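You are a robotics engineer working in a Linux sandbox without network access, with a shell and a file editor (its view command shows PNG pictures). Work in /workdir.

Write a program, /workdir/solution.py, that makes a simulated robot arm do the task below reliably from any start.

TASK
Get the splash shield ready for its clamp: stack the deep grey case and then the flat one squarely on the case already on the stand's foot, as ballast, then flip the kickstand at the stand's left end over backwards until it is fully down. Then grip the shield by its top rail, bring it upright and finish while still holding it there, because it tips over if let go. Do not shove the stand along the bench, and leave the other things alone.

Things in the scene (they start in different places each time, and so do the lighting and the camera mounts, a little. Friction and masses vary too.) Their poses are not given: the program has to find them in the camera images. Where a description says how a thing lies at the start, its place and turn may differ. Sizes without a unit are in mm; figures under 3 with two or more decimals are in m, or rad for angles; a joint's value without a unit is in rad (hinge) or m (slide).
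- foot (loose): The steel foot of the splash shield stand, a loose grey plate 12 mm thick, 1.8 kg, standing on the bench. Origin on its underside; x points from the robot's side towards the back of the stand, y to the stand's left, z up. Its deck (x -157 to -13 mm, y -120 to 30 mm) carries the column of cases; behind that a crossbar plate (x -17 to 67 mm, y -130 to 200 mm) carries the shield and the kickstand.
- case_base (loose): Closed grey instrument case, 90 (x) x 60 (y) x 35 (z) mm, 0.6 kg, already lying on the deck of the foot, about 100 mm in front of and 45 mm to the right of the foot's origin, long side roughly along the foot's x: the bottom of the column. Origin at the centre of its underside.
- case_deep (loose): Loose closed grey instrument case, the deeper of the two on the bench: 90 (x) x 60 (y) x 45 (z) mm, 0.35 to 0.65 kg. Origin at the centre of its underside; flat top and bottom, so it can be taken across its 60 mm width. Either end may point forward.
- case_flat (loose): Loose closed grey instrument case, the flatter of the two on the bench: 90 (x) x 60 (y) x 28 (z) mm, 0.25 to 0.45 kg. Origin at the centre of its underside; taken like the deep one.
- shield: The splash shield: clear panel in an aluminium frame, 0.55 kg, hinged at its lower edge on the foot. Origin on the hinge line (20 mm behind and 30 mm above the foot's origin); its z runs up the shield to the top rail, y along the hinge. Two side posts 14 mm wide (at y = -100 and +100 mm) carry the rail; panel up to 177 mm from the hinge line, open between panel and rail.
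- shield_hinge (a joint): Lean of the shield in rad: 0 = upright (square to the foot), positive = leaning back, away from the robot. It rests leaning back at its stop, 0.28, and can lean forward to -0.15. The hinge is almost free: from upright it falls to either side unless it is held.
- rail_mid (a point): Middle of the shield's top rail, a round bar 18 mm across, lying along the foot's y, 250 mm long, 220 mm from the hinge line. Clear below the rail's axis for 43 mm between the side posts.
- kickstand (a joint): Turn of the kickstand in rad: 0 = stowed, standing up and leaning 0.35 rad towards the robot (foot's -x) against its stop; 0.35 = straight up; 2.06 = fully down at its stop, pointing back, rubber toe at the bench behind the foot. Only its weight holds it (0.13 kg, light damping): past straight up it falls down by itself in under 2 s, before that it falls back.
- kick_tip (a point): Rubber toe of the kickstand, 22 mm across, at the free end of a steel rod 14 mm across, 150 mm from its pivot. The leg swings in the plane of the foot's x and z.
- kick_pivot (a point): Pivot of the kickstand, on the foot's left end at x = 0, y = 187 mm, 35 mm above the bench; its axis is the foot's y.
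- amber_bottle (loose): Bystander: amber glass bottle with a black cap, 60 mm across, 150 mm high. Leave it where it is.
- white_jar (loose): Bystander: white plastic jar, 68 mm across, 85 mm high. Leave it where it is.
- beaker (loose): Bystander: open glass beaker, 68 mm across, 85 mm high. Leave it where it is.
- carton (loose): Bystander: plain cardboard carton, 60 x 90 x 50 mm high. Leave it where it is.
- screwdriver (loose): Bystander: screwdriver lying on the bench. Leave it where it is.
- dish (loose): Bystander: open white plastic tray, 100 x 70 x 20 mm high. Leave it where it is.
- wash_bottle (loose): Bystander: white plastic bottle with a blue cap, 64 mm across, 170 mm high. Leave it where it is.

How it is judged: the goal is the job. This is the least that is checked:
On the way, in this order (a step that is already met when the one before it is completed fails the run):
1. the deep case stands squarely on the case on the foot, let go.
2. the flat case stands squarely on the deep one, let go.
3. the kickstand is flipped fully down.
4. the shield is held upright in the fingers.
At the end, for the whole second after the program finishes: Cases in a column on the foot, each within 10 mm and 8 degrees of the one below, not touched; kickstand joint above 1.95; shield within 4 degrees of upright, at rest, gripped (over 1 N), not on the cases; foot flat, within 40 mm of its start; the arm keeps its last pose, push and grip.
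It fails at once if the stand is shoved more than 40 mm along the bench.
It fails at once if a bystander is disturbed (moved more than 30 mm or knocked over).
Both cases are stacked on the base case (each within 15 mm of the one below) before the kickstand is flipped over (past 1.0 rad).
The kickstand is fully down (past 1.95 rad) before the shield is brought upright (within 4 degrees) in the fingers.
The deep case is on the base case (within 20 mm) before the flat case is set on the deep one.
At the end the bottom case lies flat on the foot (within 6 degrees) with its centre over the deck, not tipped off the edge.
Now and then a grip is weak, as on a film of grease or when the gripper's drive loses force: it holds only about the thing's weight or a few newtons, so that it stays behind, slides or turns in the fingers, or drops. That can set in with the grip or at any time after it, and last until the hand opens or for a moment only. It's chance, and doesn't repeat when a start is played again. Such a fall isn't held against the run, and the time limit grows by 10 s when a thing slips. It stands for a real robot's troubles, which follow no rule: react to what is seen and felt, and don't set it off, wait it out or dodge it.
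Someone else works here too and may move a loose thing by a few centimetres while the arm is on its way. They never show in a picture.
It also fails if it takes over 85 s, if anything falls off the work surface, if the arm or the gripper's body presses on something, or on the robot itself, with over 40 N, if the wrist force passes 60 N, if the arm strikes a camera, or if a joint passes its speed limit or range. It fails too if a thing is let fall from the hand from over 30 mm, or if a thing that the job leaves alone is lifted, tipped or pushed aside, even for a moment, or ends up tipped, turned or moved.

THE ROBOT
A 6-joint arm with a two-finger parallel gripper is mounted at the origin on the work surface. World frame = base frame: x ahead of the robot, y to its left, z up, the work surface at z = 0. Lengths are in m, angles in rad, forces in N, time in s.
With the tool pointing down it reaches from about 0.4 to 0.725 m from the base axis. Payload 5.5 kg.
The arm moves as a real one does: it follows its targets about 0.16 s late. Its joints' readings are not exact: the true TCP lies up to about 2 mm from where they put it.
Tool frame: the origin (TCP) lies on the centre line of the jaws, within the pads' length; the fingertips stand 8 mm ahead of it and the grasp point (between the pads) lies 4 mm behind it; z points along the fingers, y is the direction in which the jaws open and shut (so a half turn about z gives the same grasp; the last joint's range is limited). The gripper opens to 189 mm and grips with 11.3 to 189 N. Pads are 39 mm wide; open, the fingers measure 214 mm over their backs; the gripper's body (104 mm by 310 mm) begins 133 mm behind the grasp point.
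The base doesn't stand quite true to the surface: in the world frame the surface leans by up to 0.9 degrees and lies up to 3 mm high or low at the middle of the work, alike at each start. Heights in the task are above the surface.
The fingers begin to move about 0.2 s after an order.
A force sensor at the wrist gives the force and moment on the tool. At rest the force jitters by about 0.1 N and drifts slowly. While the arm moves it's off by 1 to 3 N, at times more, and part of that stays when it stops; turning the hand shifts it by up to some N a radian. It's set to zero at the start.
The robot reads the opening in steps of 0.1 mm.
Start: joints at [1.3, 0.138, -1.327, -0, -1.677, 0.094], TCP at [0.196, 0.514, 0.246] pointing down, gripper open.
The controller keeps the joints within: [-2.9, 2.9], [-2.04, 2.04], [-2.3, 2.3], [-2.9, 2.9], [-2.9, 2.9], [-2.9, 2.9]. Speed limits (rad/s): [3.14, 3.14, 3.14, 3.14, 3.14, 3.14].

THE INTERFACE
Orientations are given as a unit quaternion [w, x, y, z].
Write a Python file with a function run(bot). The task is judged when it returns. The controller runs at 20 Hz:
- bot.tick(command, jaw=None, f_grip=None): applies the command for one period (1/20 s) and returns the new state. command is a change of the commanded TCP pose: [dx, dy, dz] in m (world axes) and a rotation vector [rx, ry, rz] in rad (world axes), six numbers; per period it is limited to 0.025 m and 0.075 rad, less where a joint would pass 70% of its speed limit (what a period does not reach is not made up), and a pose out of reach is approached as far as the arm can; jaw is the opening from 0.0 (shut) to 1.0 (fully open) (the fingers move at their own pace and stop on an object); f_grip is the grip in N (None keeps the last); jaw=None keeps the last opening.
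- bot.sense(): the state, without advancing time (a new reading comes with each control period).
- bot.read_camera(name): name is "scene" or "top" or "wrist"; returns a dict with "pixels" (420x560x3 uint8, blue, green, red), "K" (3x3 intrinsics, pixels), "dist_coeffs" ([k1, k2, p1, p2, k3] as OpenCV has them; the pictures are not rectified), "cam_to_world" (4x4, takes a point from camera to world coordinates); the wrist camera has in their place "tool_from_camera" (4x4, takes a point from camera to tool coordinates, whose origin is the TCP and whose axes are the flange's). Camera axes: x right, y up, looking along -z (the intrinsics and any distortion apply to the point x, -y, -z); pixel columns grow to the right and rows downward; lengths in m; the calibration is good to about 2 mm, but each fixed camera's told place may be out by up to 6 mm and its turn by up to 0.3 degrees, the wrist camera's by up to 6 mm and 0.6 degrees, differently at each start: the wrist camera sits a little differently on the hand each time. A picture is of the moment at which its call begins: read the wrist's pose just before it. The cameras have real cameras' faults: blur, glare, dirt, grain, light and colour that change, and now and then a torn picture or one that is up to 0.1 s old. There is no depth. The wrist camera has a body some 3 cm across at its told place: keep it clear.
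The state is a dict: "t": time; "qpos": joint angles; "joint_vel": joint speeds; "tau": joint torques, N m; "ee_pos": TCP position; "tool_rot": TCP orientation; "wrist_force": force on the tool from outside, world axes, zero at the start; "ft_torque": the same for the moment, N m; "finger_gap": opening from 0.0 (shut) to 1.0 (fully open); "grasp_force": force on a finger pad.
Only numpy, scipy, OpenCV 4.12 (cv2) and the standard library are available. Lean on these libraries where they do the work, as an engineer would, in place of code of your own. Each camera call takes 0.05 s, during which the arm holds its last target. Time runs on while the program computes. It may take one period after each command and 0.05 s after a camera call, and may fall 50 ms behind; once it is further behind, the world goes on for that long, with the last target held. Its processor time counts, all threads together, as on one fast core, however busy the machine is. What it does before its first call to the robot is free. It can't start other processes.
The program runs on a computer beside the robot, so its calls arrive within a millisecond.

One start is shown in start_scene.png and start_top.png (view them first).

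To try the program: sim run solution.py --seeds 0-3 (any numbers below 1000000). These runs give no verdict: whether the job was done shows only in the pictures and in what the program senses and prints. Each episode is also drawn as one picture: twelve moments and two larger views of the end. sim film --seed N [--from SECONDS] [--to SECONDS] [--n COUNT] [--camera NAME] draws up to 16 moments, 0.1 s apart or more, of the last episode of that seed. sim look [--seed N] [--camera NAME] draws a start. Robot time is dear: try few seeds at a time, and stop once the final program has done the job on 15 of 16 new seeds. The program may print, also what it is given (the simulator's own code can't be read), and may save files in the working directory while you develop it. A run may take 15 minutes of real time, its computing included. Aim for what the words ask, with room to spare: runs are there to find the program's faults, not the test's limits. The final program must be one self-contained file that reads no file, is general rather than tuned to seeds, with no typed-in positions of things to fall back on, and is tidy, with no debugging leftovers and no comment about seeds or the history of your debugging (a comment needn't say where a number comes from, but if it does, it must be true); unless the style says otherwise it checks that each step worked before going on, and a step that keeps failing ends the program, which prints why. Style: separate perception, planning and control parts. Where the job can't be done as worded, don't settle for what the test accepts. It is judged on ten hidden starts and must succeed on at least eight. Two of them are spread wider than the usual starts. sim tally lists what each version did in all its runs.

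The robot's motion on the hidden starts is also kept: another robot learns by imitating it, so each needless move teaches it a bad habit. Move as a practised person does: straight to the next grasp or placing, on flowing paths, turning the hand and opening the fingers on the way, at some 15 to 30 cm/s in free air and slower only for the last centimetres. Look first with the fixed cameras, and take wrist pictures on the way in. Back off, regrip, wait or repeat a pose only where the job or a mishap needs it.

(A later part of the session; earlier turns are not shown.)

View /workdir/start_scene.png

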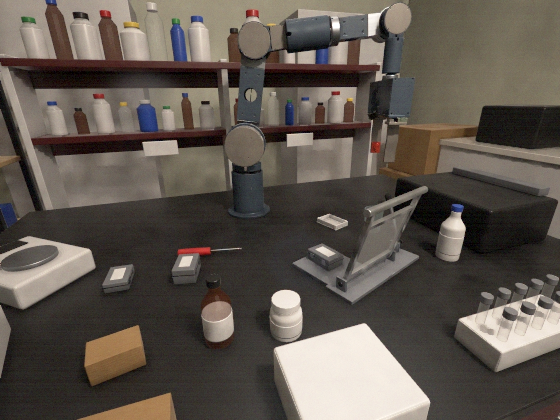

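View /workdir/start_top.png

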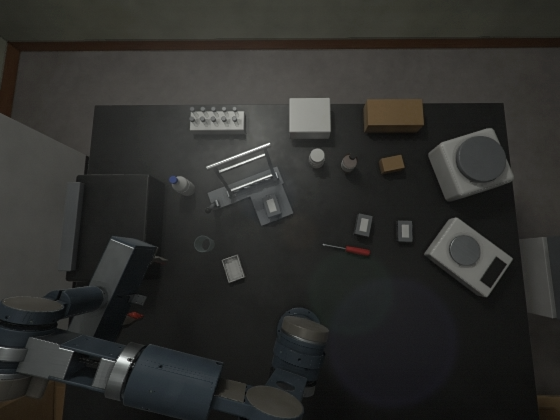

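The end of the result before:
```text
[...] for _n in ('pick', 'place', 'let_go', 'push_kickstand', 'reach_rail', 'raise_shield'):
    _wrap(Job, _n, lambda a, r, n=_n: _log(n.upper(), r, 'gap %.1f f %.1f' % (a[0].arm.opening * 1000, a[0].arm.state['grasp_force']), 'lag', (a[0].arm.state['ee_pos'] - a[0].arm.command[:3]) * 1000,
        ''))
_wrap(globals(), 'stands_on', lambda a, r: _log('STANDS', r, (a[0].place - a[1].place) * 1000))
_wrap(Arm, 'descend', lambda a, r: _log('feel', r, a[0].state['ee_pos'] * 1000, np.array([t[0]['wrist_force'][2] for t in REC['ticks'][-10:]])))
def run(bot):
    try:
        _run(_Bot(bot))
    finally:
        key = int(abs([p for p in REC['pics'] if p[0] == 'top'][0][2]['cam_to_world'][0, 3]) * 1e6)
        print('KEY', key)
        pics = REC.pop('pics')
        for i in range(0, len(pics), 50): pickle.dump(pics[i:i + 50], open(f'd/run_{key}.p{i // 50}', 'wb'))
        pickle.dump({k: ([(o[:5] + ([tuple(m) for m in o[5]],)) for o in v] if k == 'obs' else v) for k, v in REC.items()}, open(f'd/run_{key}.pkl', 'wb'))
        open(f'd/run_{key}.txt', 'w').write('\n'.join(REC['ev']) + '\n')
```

```bash
cd /workdir && cat > df.py <<'E'
import pickle,cv2,numpy as np,sys
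rows=[]
for sd in map(int,sys.argv[1:]):
    R=pickle.load(open(f'd/r{sd}.pkl','rb'))
    sp=[p for p in R['pics'] if p[0]=='scene']; tp=[p for p in R['pics'] if p[0]=='top']
    print(sd,[round(p[1]['t'],1) if p[1] else 0 for p in sp],[round(p[1]['t'],1) if p[1] else 0 for p in tp])
    a,b=[cv2.cvtColor(p[2]['pixels'],cv2.COLOR_BGR2GRAY).astype(np.float32) for p in (sp[0],sp[-1])]
    b*=np.median(a)/np.median(b)
    im=np.clip(np.dstack([a,a,b]),0,255).astype(np.uint8)
    d=np.clip(128+3*cv2.GaussianBlur(b-a,(0,0),.7),0,255).astype(np.uint8)
    rows.append(np.hstack([sp[0][2]['pixels'],cv2.cvtColor(d,cv2.COLOR_GRAY2BGR)]))
cv2.imwrite('df.png',cv2.resize(np.vstack(rows),None,fx=1.5,fy=1.5,interpolation=cv2.INTER_CUBIC))
E
python3 df.py 21 24
```

View /workdir/df.png

```text
21 [0.0, 0.0, 0.0, 18.3] [0.0, 0.0, 0.0]
24 [0.0, 0.0, 0.0, 4.9, 12.0, 21.5] [0.0, 0.0, 0.0]
```

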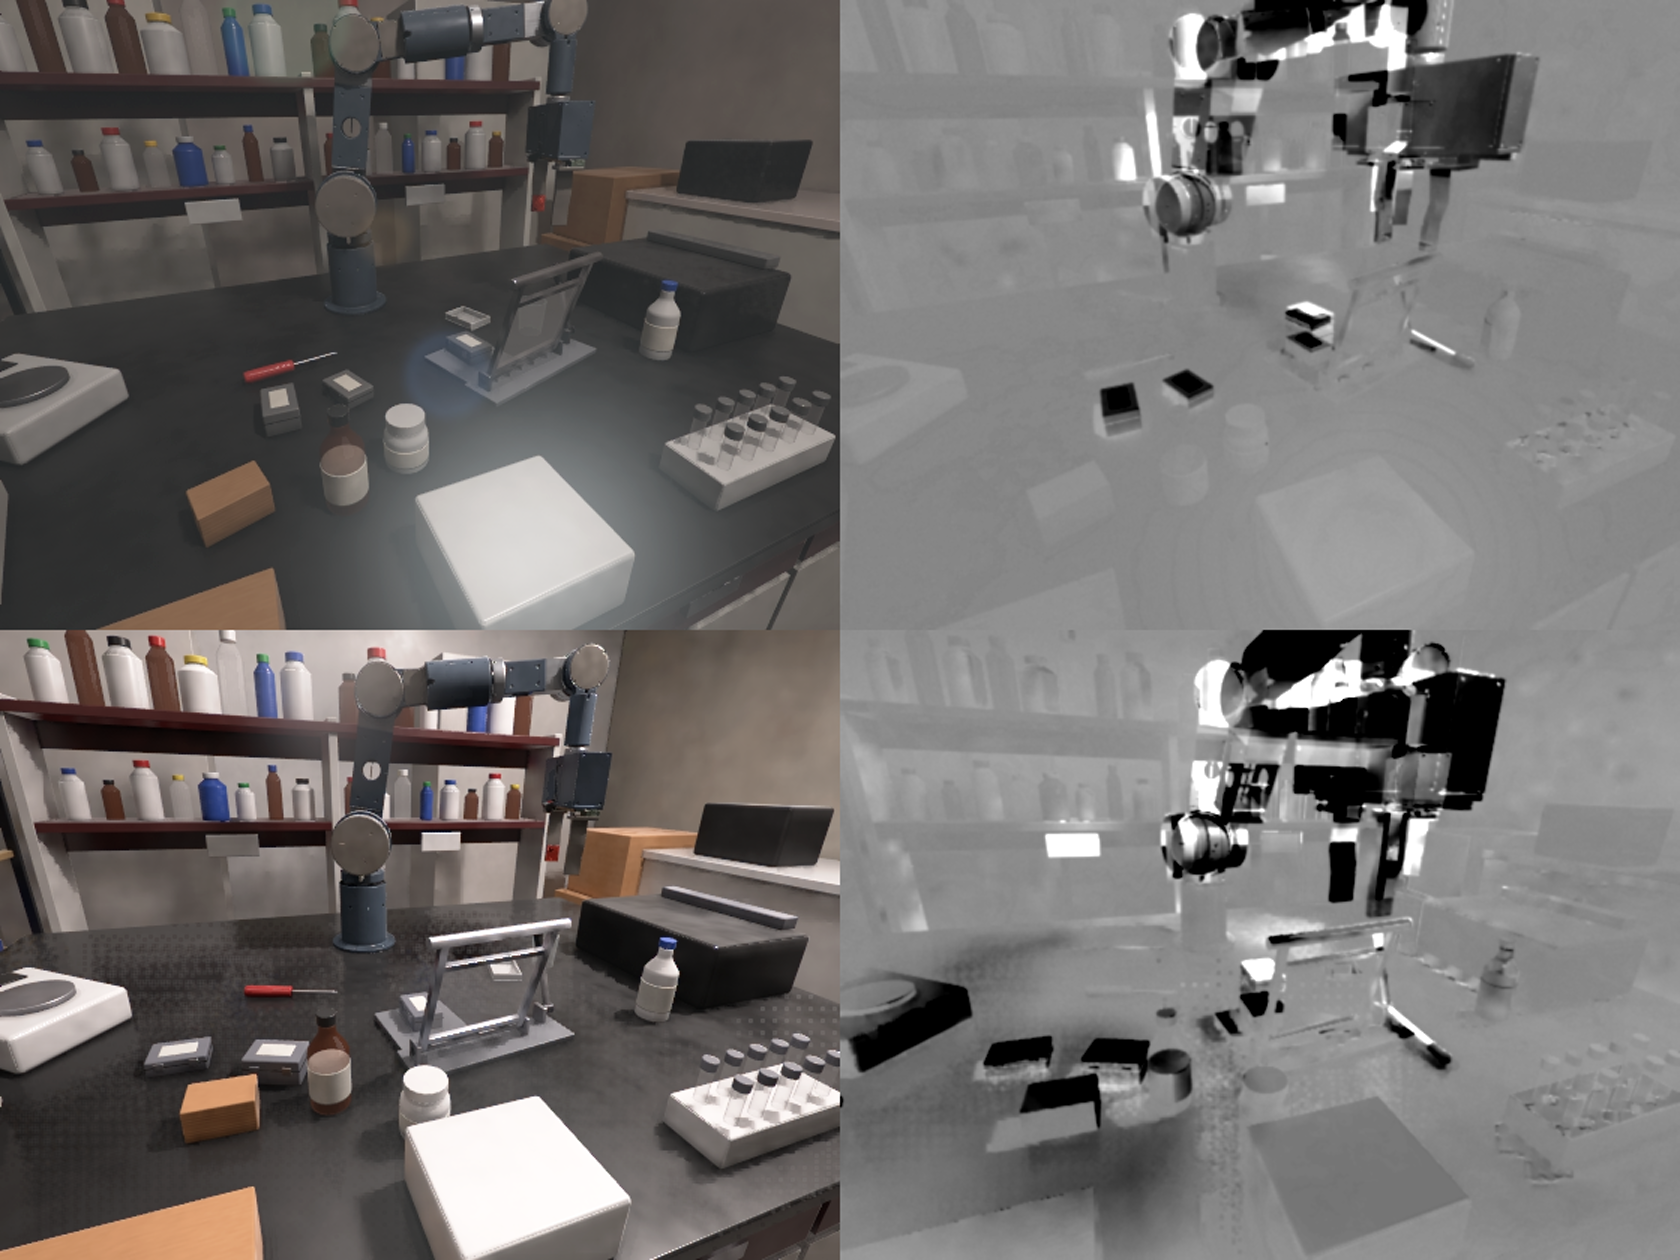

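```bash
cd /workdir && sim film --help; sim film --seed 100 --from 0 --to 40 --n 2 --camera scene; ls -lt *.png | head -5; ls; python3 -c "
import cv2,glob,os
f=max(glob.glob('**/*.png',recursive=True),key=os.path.getmtime);print(f,cv2.imread(f).shape)"
```

```text
usage: sim film [-h] [--seed SEED] [--from START] [--to STOP] [--n N]
                [--camera CAMERA]

options:
  -h, --help       show this help message and exit
  --seed SEED
  --from START
  --to STOP
  --n N
  --camera CAMERA
picture: /workdir/pics/part_1_100.png
-rw-r--r-- 1 agent agent 1962729 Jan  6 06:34 df.png
-rw-r--r-- 1 agent agent 4165067 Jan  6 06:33 m.png
-rw-r--r-- 1 agent agent 1310106 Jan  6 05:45 m_w.png
-rw-r--r-- 1 agent agent 3352604 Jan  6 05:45 m_scene.png
-rw-r--r-- 1 agent agent 3542249 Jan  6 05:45 m_top.png
al.py
d
dev.py
devtail.py
df.png
df.py
ed.py
ends.py
exp.py
go.sh
inj1.py
inj2.py
kin.py
last.log
m.png
m_scene.png
m_top.png
m_w.png
mont.py
p.log
part1.py
part2.py
pics
probe.py
probe2.py
solution.py
start_scene.png
start_top.png
t1.py
t10.py
t11.py
t12.py
t2.py
t3.py
t4.py
t5.py
t6.py
t7.py
t8.py
t9.py
tk.py
viz.py
wv.py
pics/part_1_100.png (450, 1200, 3)
```

```bash
cd /workdir && cat > df2.py <<'E'
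import cv2,numpy as np,sys,subprocess,re
rows=[]
for sd in sys.argv[2:]:
    o=subprocess.run(f'sim film --seed {sd} --from 0 --to 40 --n 2 --camera {sys.argv[1]}',shell=True,capture_output=True,text=True).stdout
    im=cv2.imread(re.search(r'picture: (\S+)',o)[1]); a,b=im[:,:600],im[:,600:]
    d=np.clip(128+3*(b.astype(np.float32)-a),0,255).astype(np.uint8)
    rows.append(np.hstack([b,d]))
cv2.imwrite('df.png',cv2.resize(np.vstack(rows),None,fx=1.4,fy=1.4,interpolation=cv2.INTER_CUBIC))
E
python3 df2.py scene 100 101 104
```

View /workdir/df.png

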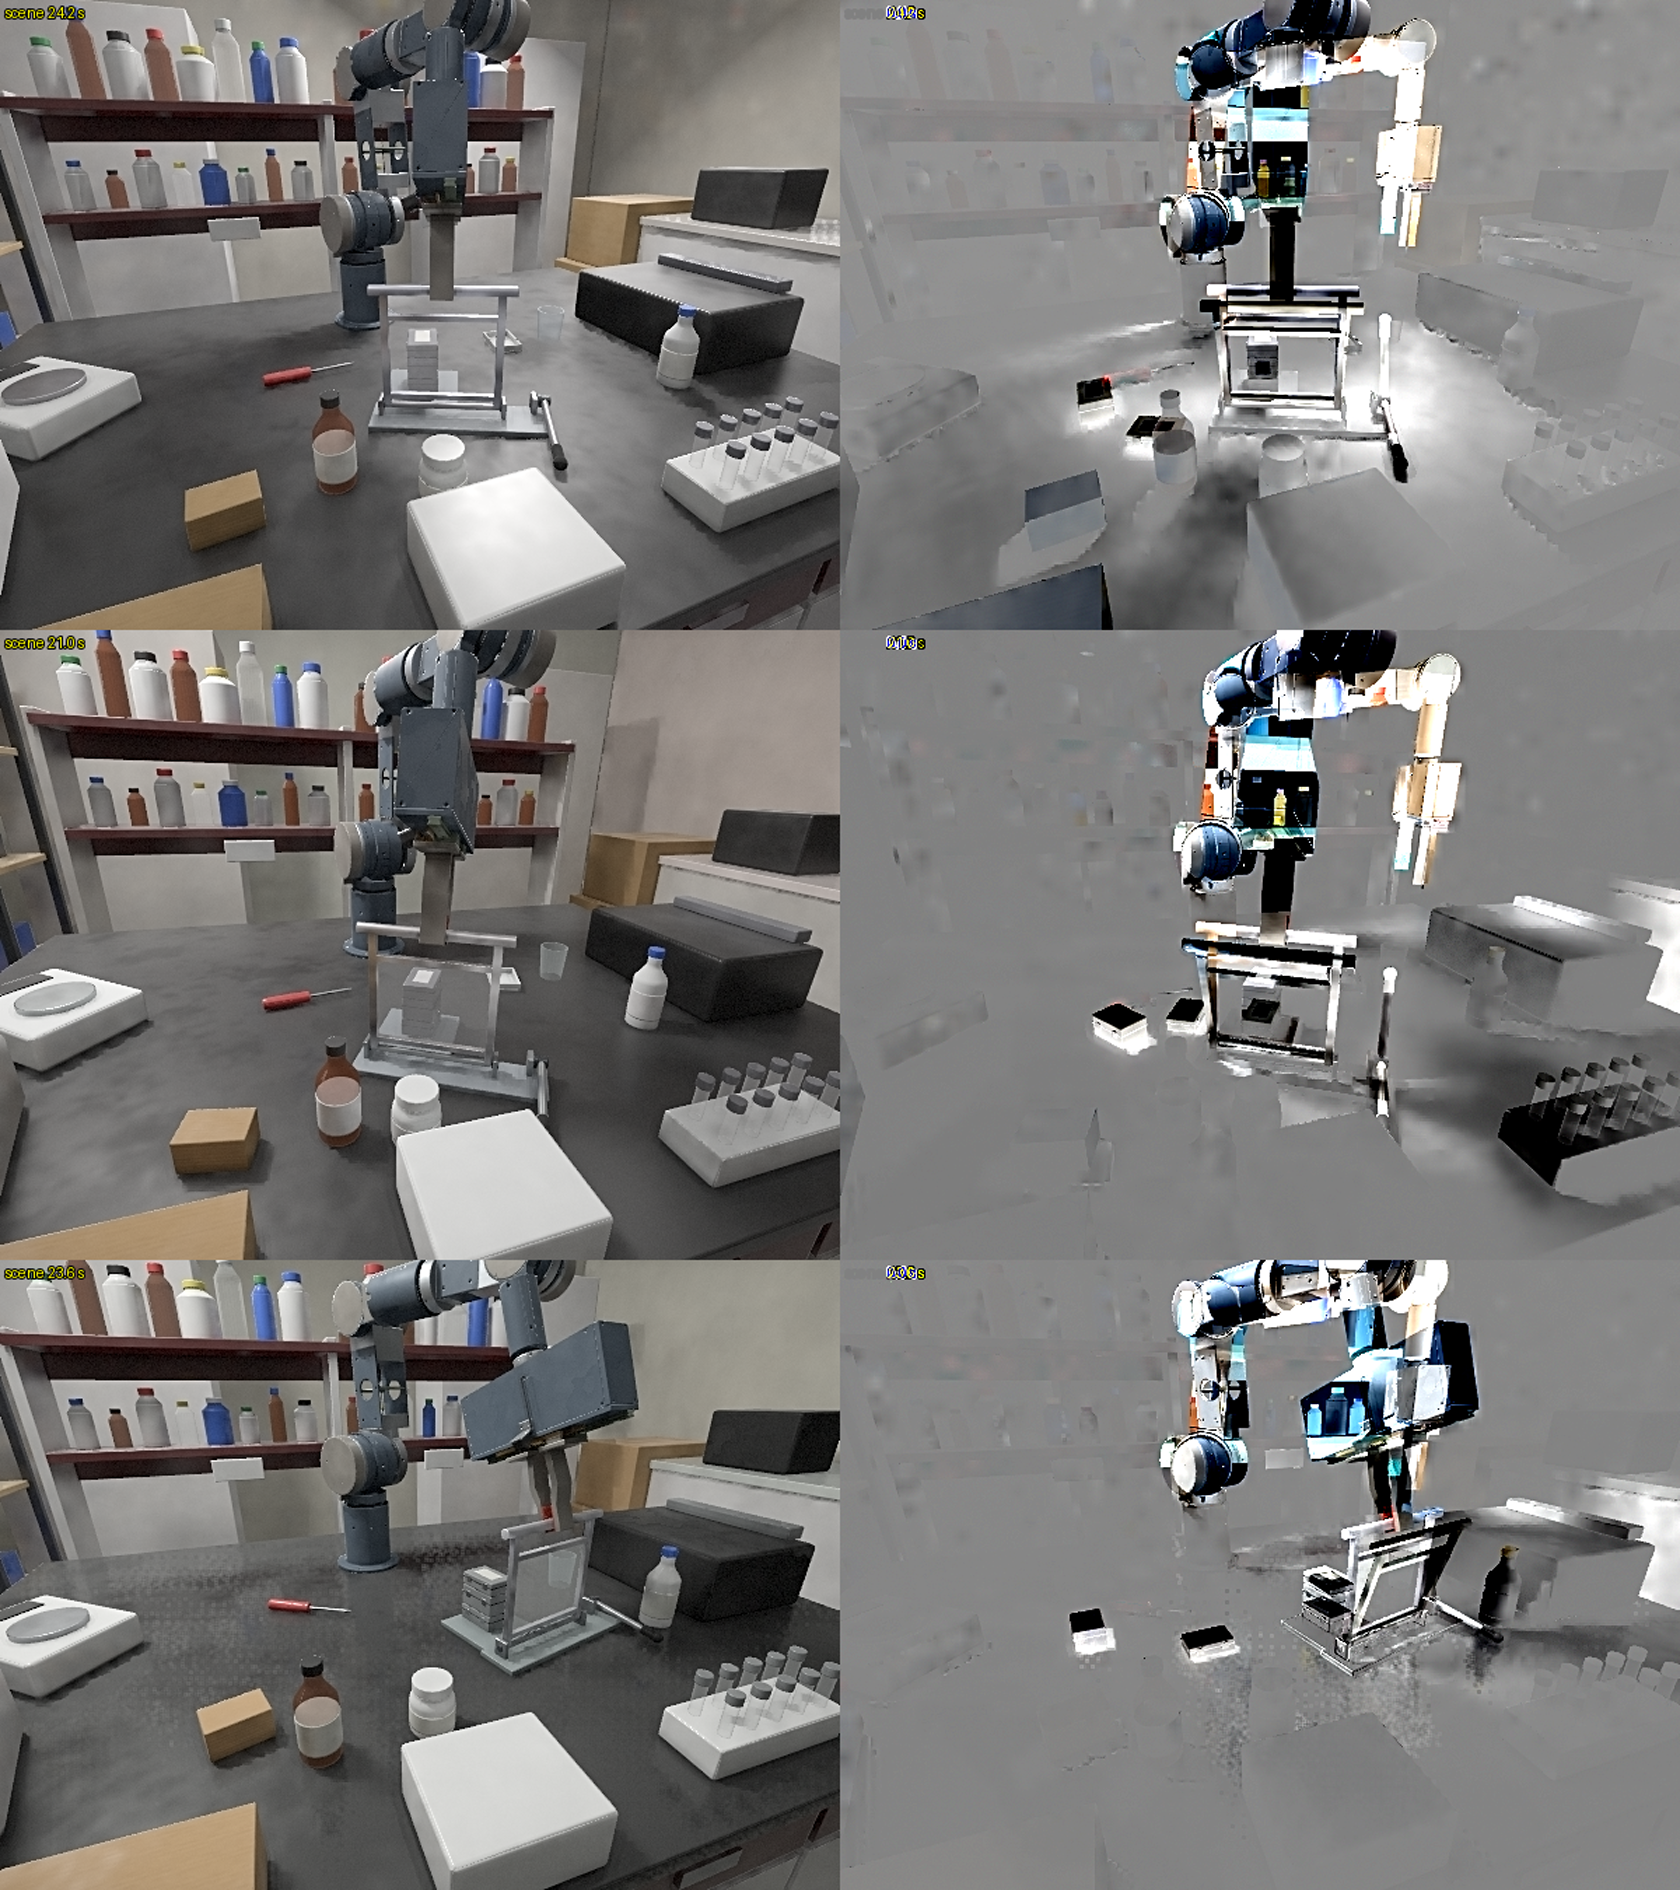

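```bash
cd /workdir && cat > df3.py <<'E'
import cv2,numpy as np,sys,subprocess,re
sd,t0,t1=sys.argv[1:4]
o=subprocess.run(f'sim film --seed {sd} --from {t0} --to {t1} --n 16 --camera scene',shell=True,capture_output=True,text=True).stdout
im=cv2.imread(re.search(r'picture: (\S+)',o)[1]); print(im.shape)
h,w=im.shape[0]//4,im.shape[1]//4
fr=[im[r*h:(r+1)*h,c*w:(c+1)*w] for r in range(4) for c in range(4)]
out=[]
for k in range(16):
    d=np.clip(128+3*(fr[k].astype(np.float32)-fr[max(k-1,0)]),0,255).astype(np.uint8)
    c=cv2.resize(d[int(.25*h):int(.72*h),int(.45*w):int(.85*w)],(440,390),interpolation=cv2.INTER_CUBIC); c[:20,:110]=cv2.resize(fr[k][:16,:88],(110,20)); out.append(c)
cv2.imwrite('df.png',np.vstack([np.hstack(out[i:i+4]) for i in range(0,16,4)]))
E
python3 df3.py 104 16 23.5; grep -n "def reach_rail" -A95 solution.py
```

View /workdir/df.png

```text
(900, 1200, 3)
1101:    def reach_rail(self, lean):
1102-        """Bring the open hand over the rail; whether the kickstand is seen down on the way."""
1103-        scene, down = self.scene, False
1104-
1105-        def watch():
1106-            nonlocal down
1107-            view = self.look()
1108-            scene.observe_stand(view)
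1109-            if self.arm.time_left < 0.3:
1110-                lying, stowed = kickstand_evidence([view, self.side_view()], scene.stand.place)
1111-                down = lying > stowed + 0.15
1112-            return scene.stand
1113-
1114-        return self.travel(lambda: rail_pose(scene, SHIELD_REST, lean) + vertical(RAIL_HOVER),
1115-                           obstacles(scene, kickstand=KICK_DOWN), watch, ready=lambda: down)
1116-
1117-    def flip_kickstand(self, lean):
1118-        for _ in range(ATTEMPTS):
1119-            self.push_kickstand()
1120-            if self.reach_rail(lean):
1121-                return
1122-            print("The kickstand is not seen down.")
1123-        raise Failure("the kickstand does not go down")
1124-
1125-    def shield_lean(self):
1126-        """The held shield's lean, from the hand's place over the foot as the wrist camera sees it."""
1127-        foot = Thing("foot", foot_model, self.scene.stand.place)
1128-        self.settle(foot, self.look)
1129-        rail = transform(tool_frame(self.arm.state), [0, 0, -RAIL_DEPTH])
1130-        x, _, z = transform(np.linalg.inv(frames(foot.place)), rail) - HINGE
1131-        return np.arctan2(x, z)
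1132-
1133-    def swing_shield(self, start, end, lean):
1134-        first, middle, last = (rail_pose(self.scene, angle, lean) for angle in (start, (start + end) / 2, end))
1135-        self.arm.add(Stroke(last - first, speed=0.12, bow=middle - (first + last) / 2, at_least=1.0))
1136-        self.arm.finish()
1137-        self.arm.wait(lambda: np.abs(self.arm.state["joint_vel"]).max() < 0.015, 0.6)
1138-
1139-    def lift_shield(self, lean):
1140-        """Grip the rail and swing it upright about the hinge; whether it is then firmly held there."""
1141-        arm = self.arm
1142-        # Shutting a little in front of the rail lifts the shield off its stop instead of pressing on it.
1143-        gripped = SHIELD_REST - 0.012
1144-        arm.add(Stroke(rail_pose(self.scene, gripped, lean) - arm.goal, speed=0.14))
1145-        arm.finish(early=0.1)
1146-        if not arm.grip(2 * RAIL_RADIUS, RAIL_GRIP):
1147-            return False
1148-        self.swing_shield(gripped, 0.0, lean)
1149-        for _ in range(ATTEMPTS):
1150-            error = self.shield_lean()
1151-            if abs(arm.opening - 2 * RAIL_RADIUS) > 0.005:
1152-                return False
1153-            if arm.state["grasp_force"] < 0.5 * RAIL_GRIP:
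1154-                print("The grip on the rail is weak; renewing it.")
1155-                arm.set_jaws(0.03)      # still too narrow for the shield to fall
1156-                arm.wait(lambda: arm.opening > 0.026, 0.6)
1157-                arm.grip(2 * RAIL_RADIUS, RAIL_GRIP)
1158-            elif abs(error) > 0.035:
1159-                self.swing_shield(error, 0.0, lean)
1160-            else:
1161-                print(f"Done: the shield is held {abs(np.degrees(error)):.1f} degrees from upright.")
1162-                return True
1163-        raise Failure("the shield is not held firmly upright")
1164-
1165-    def raise_shield(self, lean):
1166-        for _ in range(ATTEMPTS):
1167-            if self.lift_shield(lean):
1168-                return
1169-            print("The rail is not in the hand.")
1170-            self.arm.set_jaws(OPENING)
1171-            self.arm.wait(lambda: self.arm.opening > OPENING - 0.005, 1.0)
1172-            self.reach_rail(lean)
1173-        raise Failure("the rail could not be gripped")
1174-
1175-    def do(self):
1176-        scene = self.scene
1177-        self.stack(scene.deep, scene.base)
1178-        self.stack(scene.flat, scene.deep)
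1179-        lean = choose_rail_lean(scene)
1180-        self.flip_kickstand(lean)
1181-        self.raise_shield(lean)
1182-
1183-
1184-def run(bot):
1185-    try:
1186-        Job(bot).do()
1187-    except Failure as failure:
1188-        print(f"Stopped: {failure}.")
```

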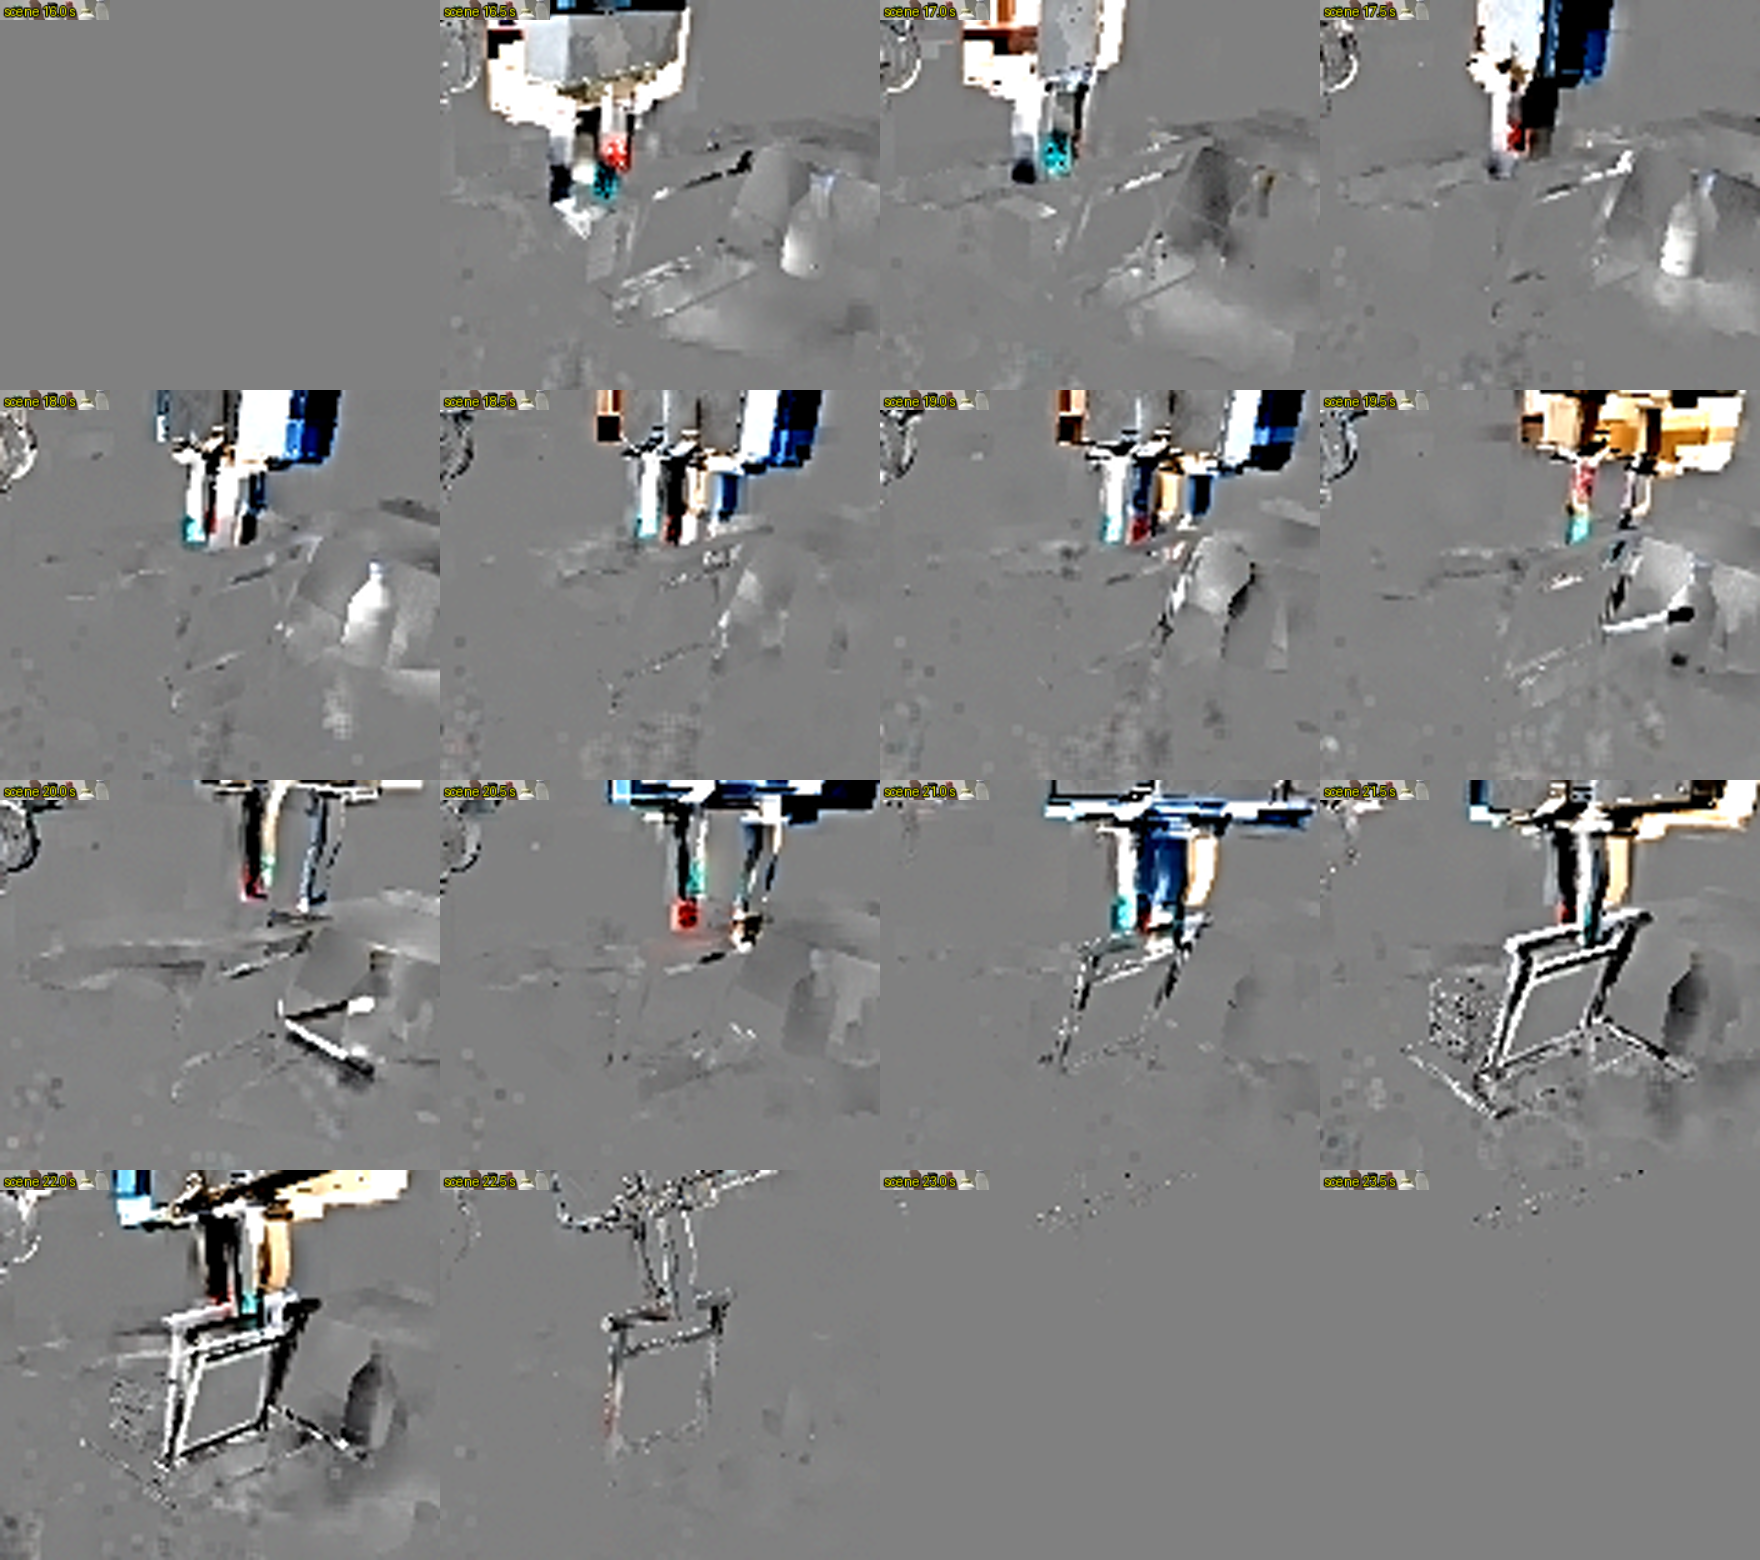

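```bash
cd /workdir && cat > df4.py <<'E'
import cv2,numpy as np,sys,subprocess,re
out=[]
for sd in [102,103]+list(range(105,116)):
    o=subprocess.run(f'sim film --seed {sd} --from 0 --to 40 --n 2 --camera scene',shell=True,capture_output=True,text=True).stdout
    im=cv2.imread(re.search(r'picture: (\S+)',o)[1],0).astype(np.float32); a,b=im[:,:600],im[:,600:]
    d=np.clip(128+3*(b-a),0,255).astype(np.uint8)[180:420,110:530]
    d=cv2.resize(d,None,fx=1.5,fy=1.5,interpolation=cv2.INTER_CUBIC); cv2.putText(d,str(sd),(5,20),0,.7,255,2); out.append(d)
out+=[out[0]*0]*2
cv2.imwrite('df.png',np.vstack([np.hstack(out[i:i+3]) for i in range(0,15,3)]))
E
python3 df4.py; sim tally | tail -1; python3 -m pyflakes solution.py 2>&1 | head; grep -nE "seed|debug|open\(|pickle" solution.py
```

View /workdir/df.png

```text
version 13, solution.py as it stands: 16 runs, on seeds 100-115; peak wrist force 23 N, highest fall 0 mm, largest shift of a thing to be left alone 3 mm
```

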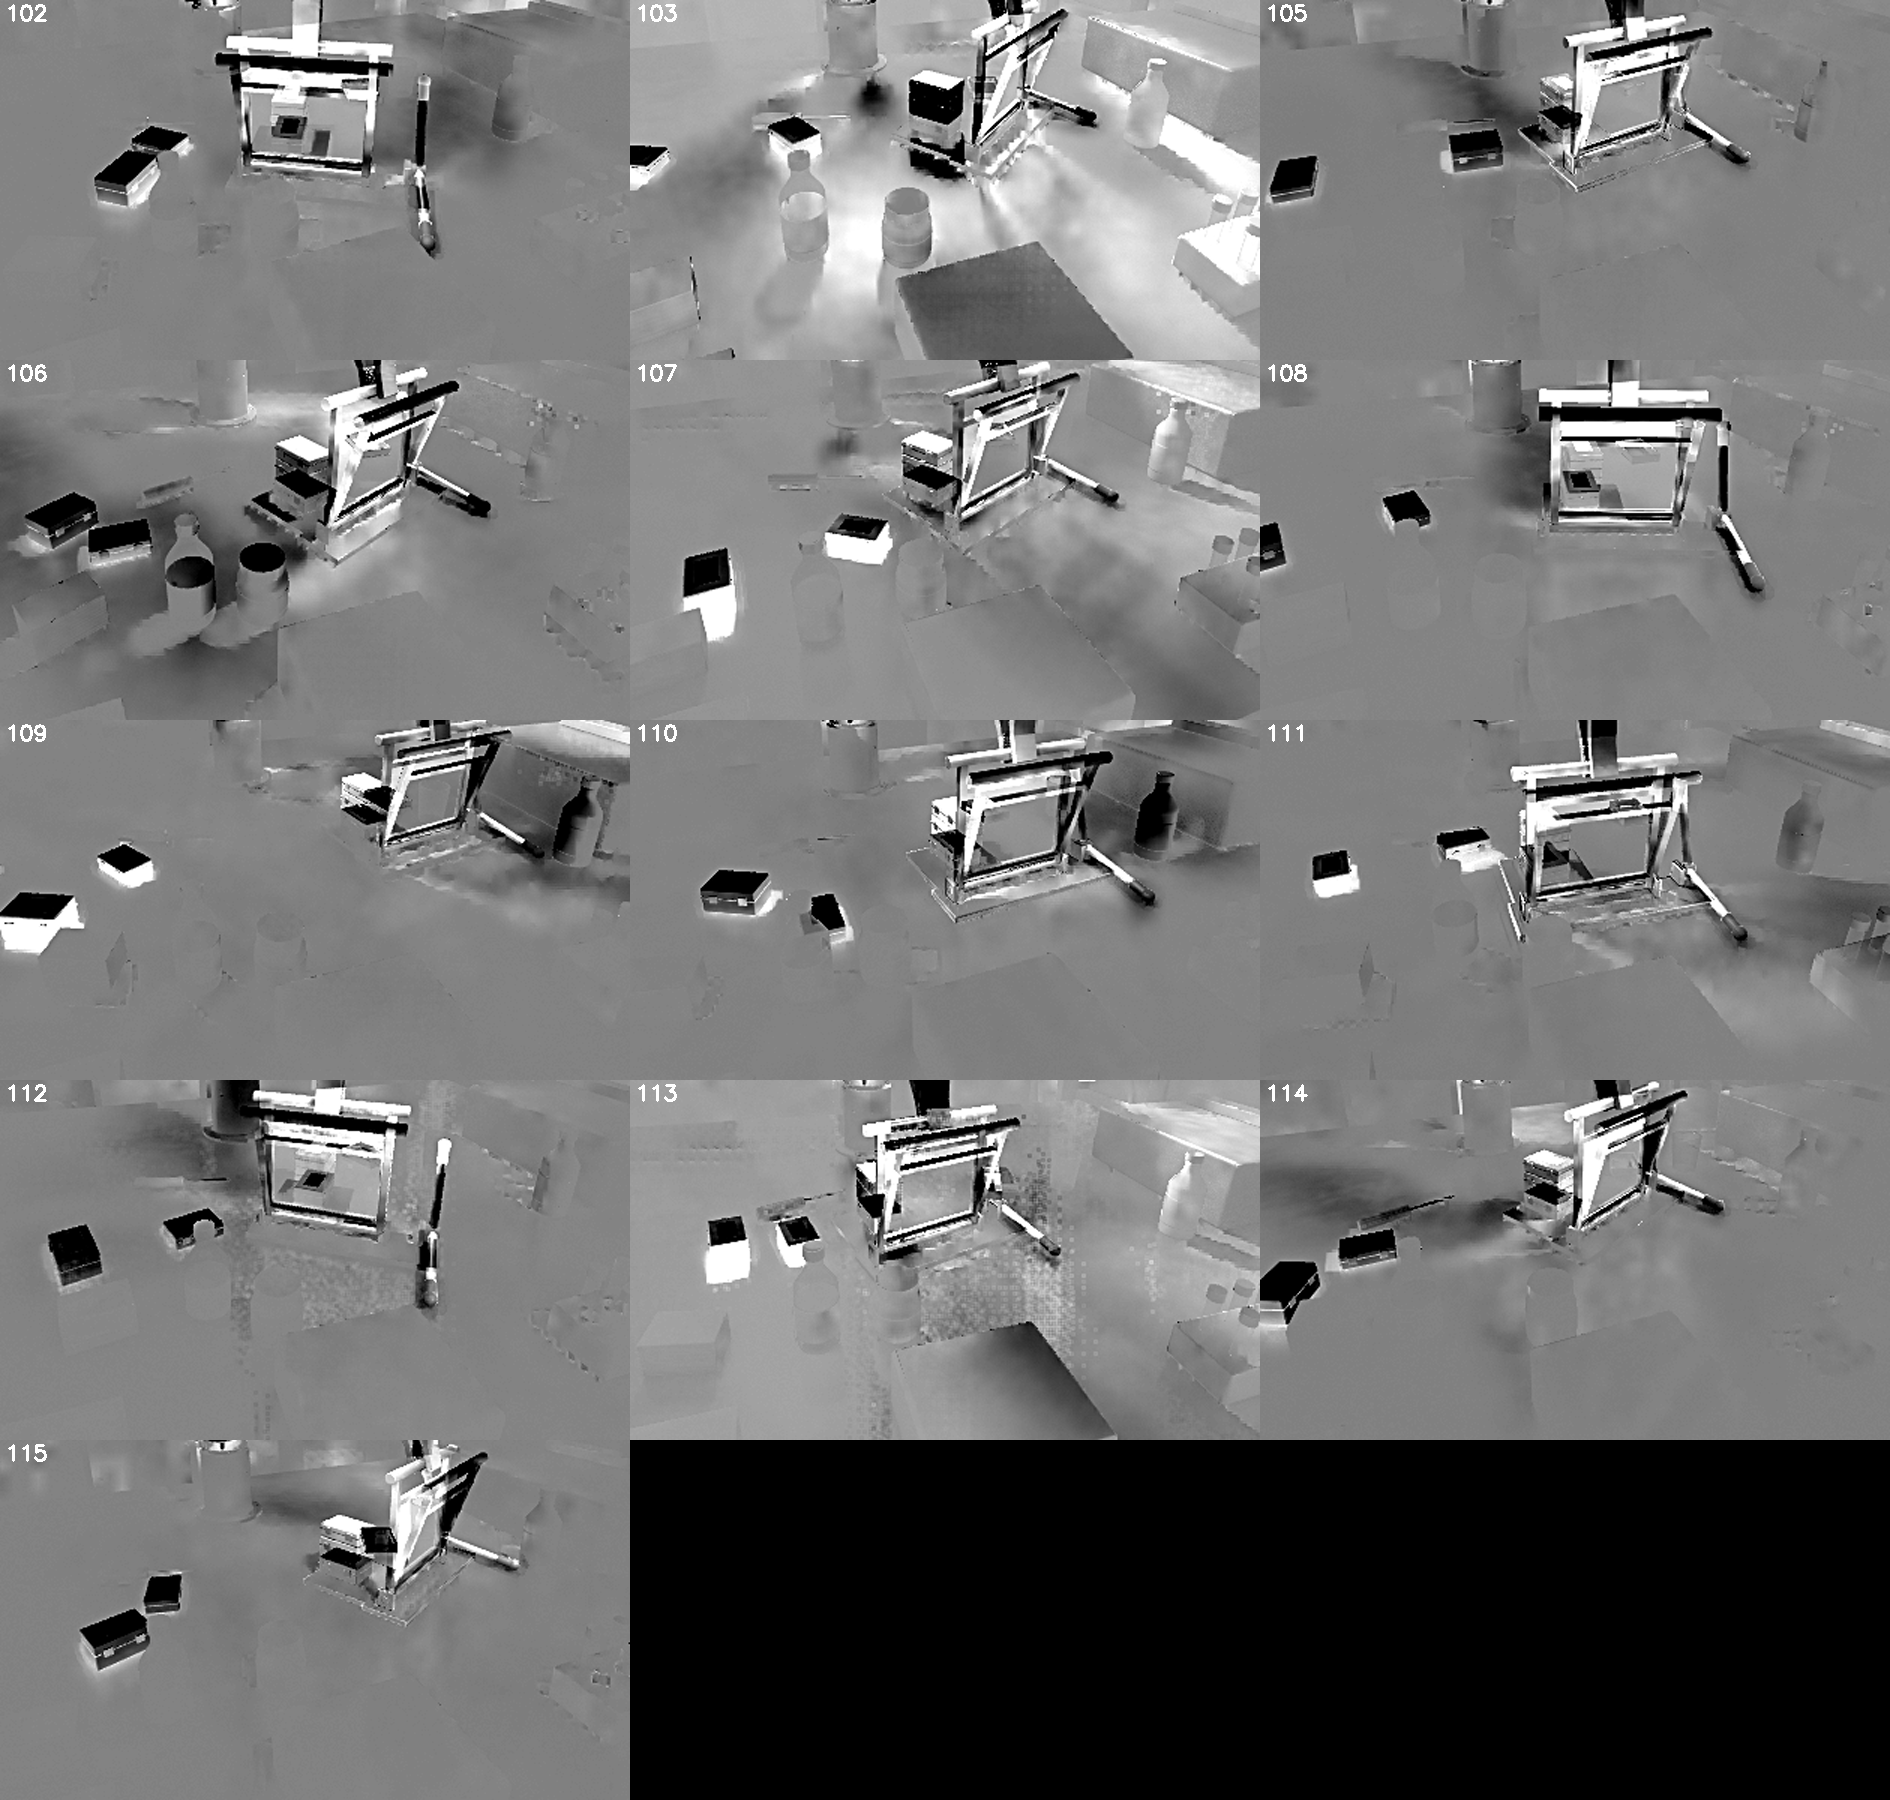

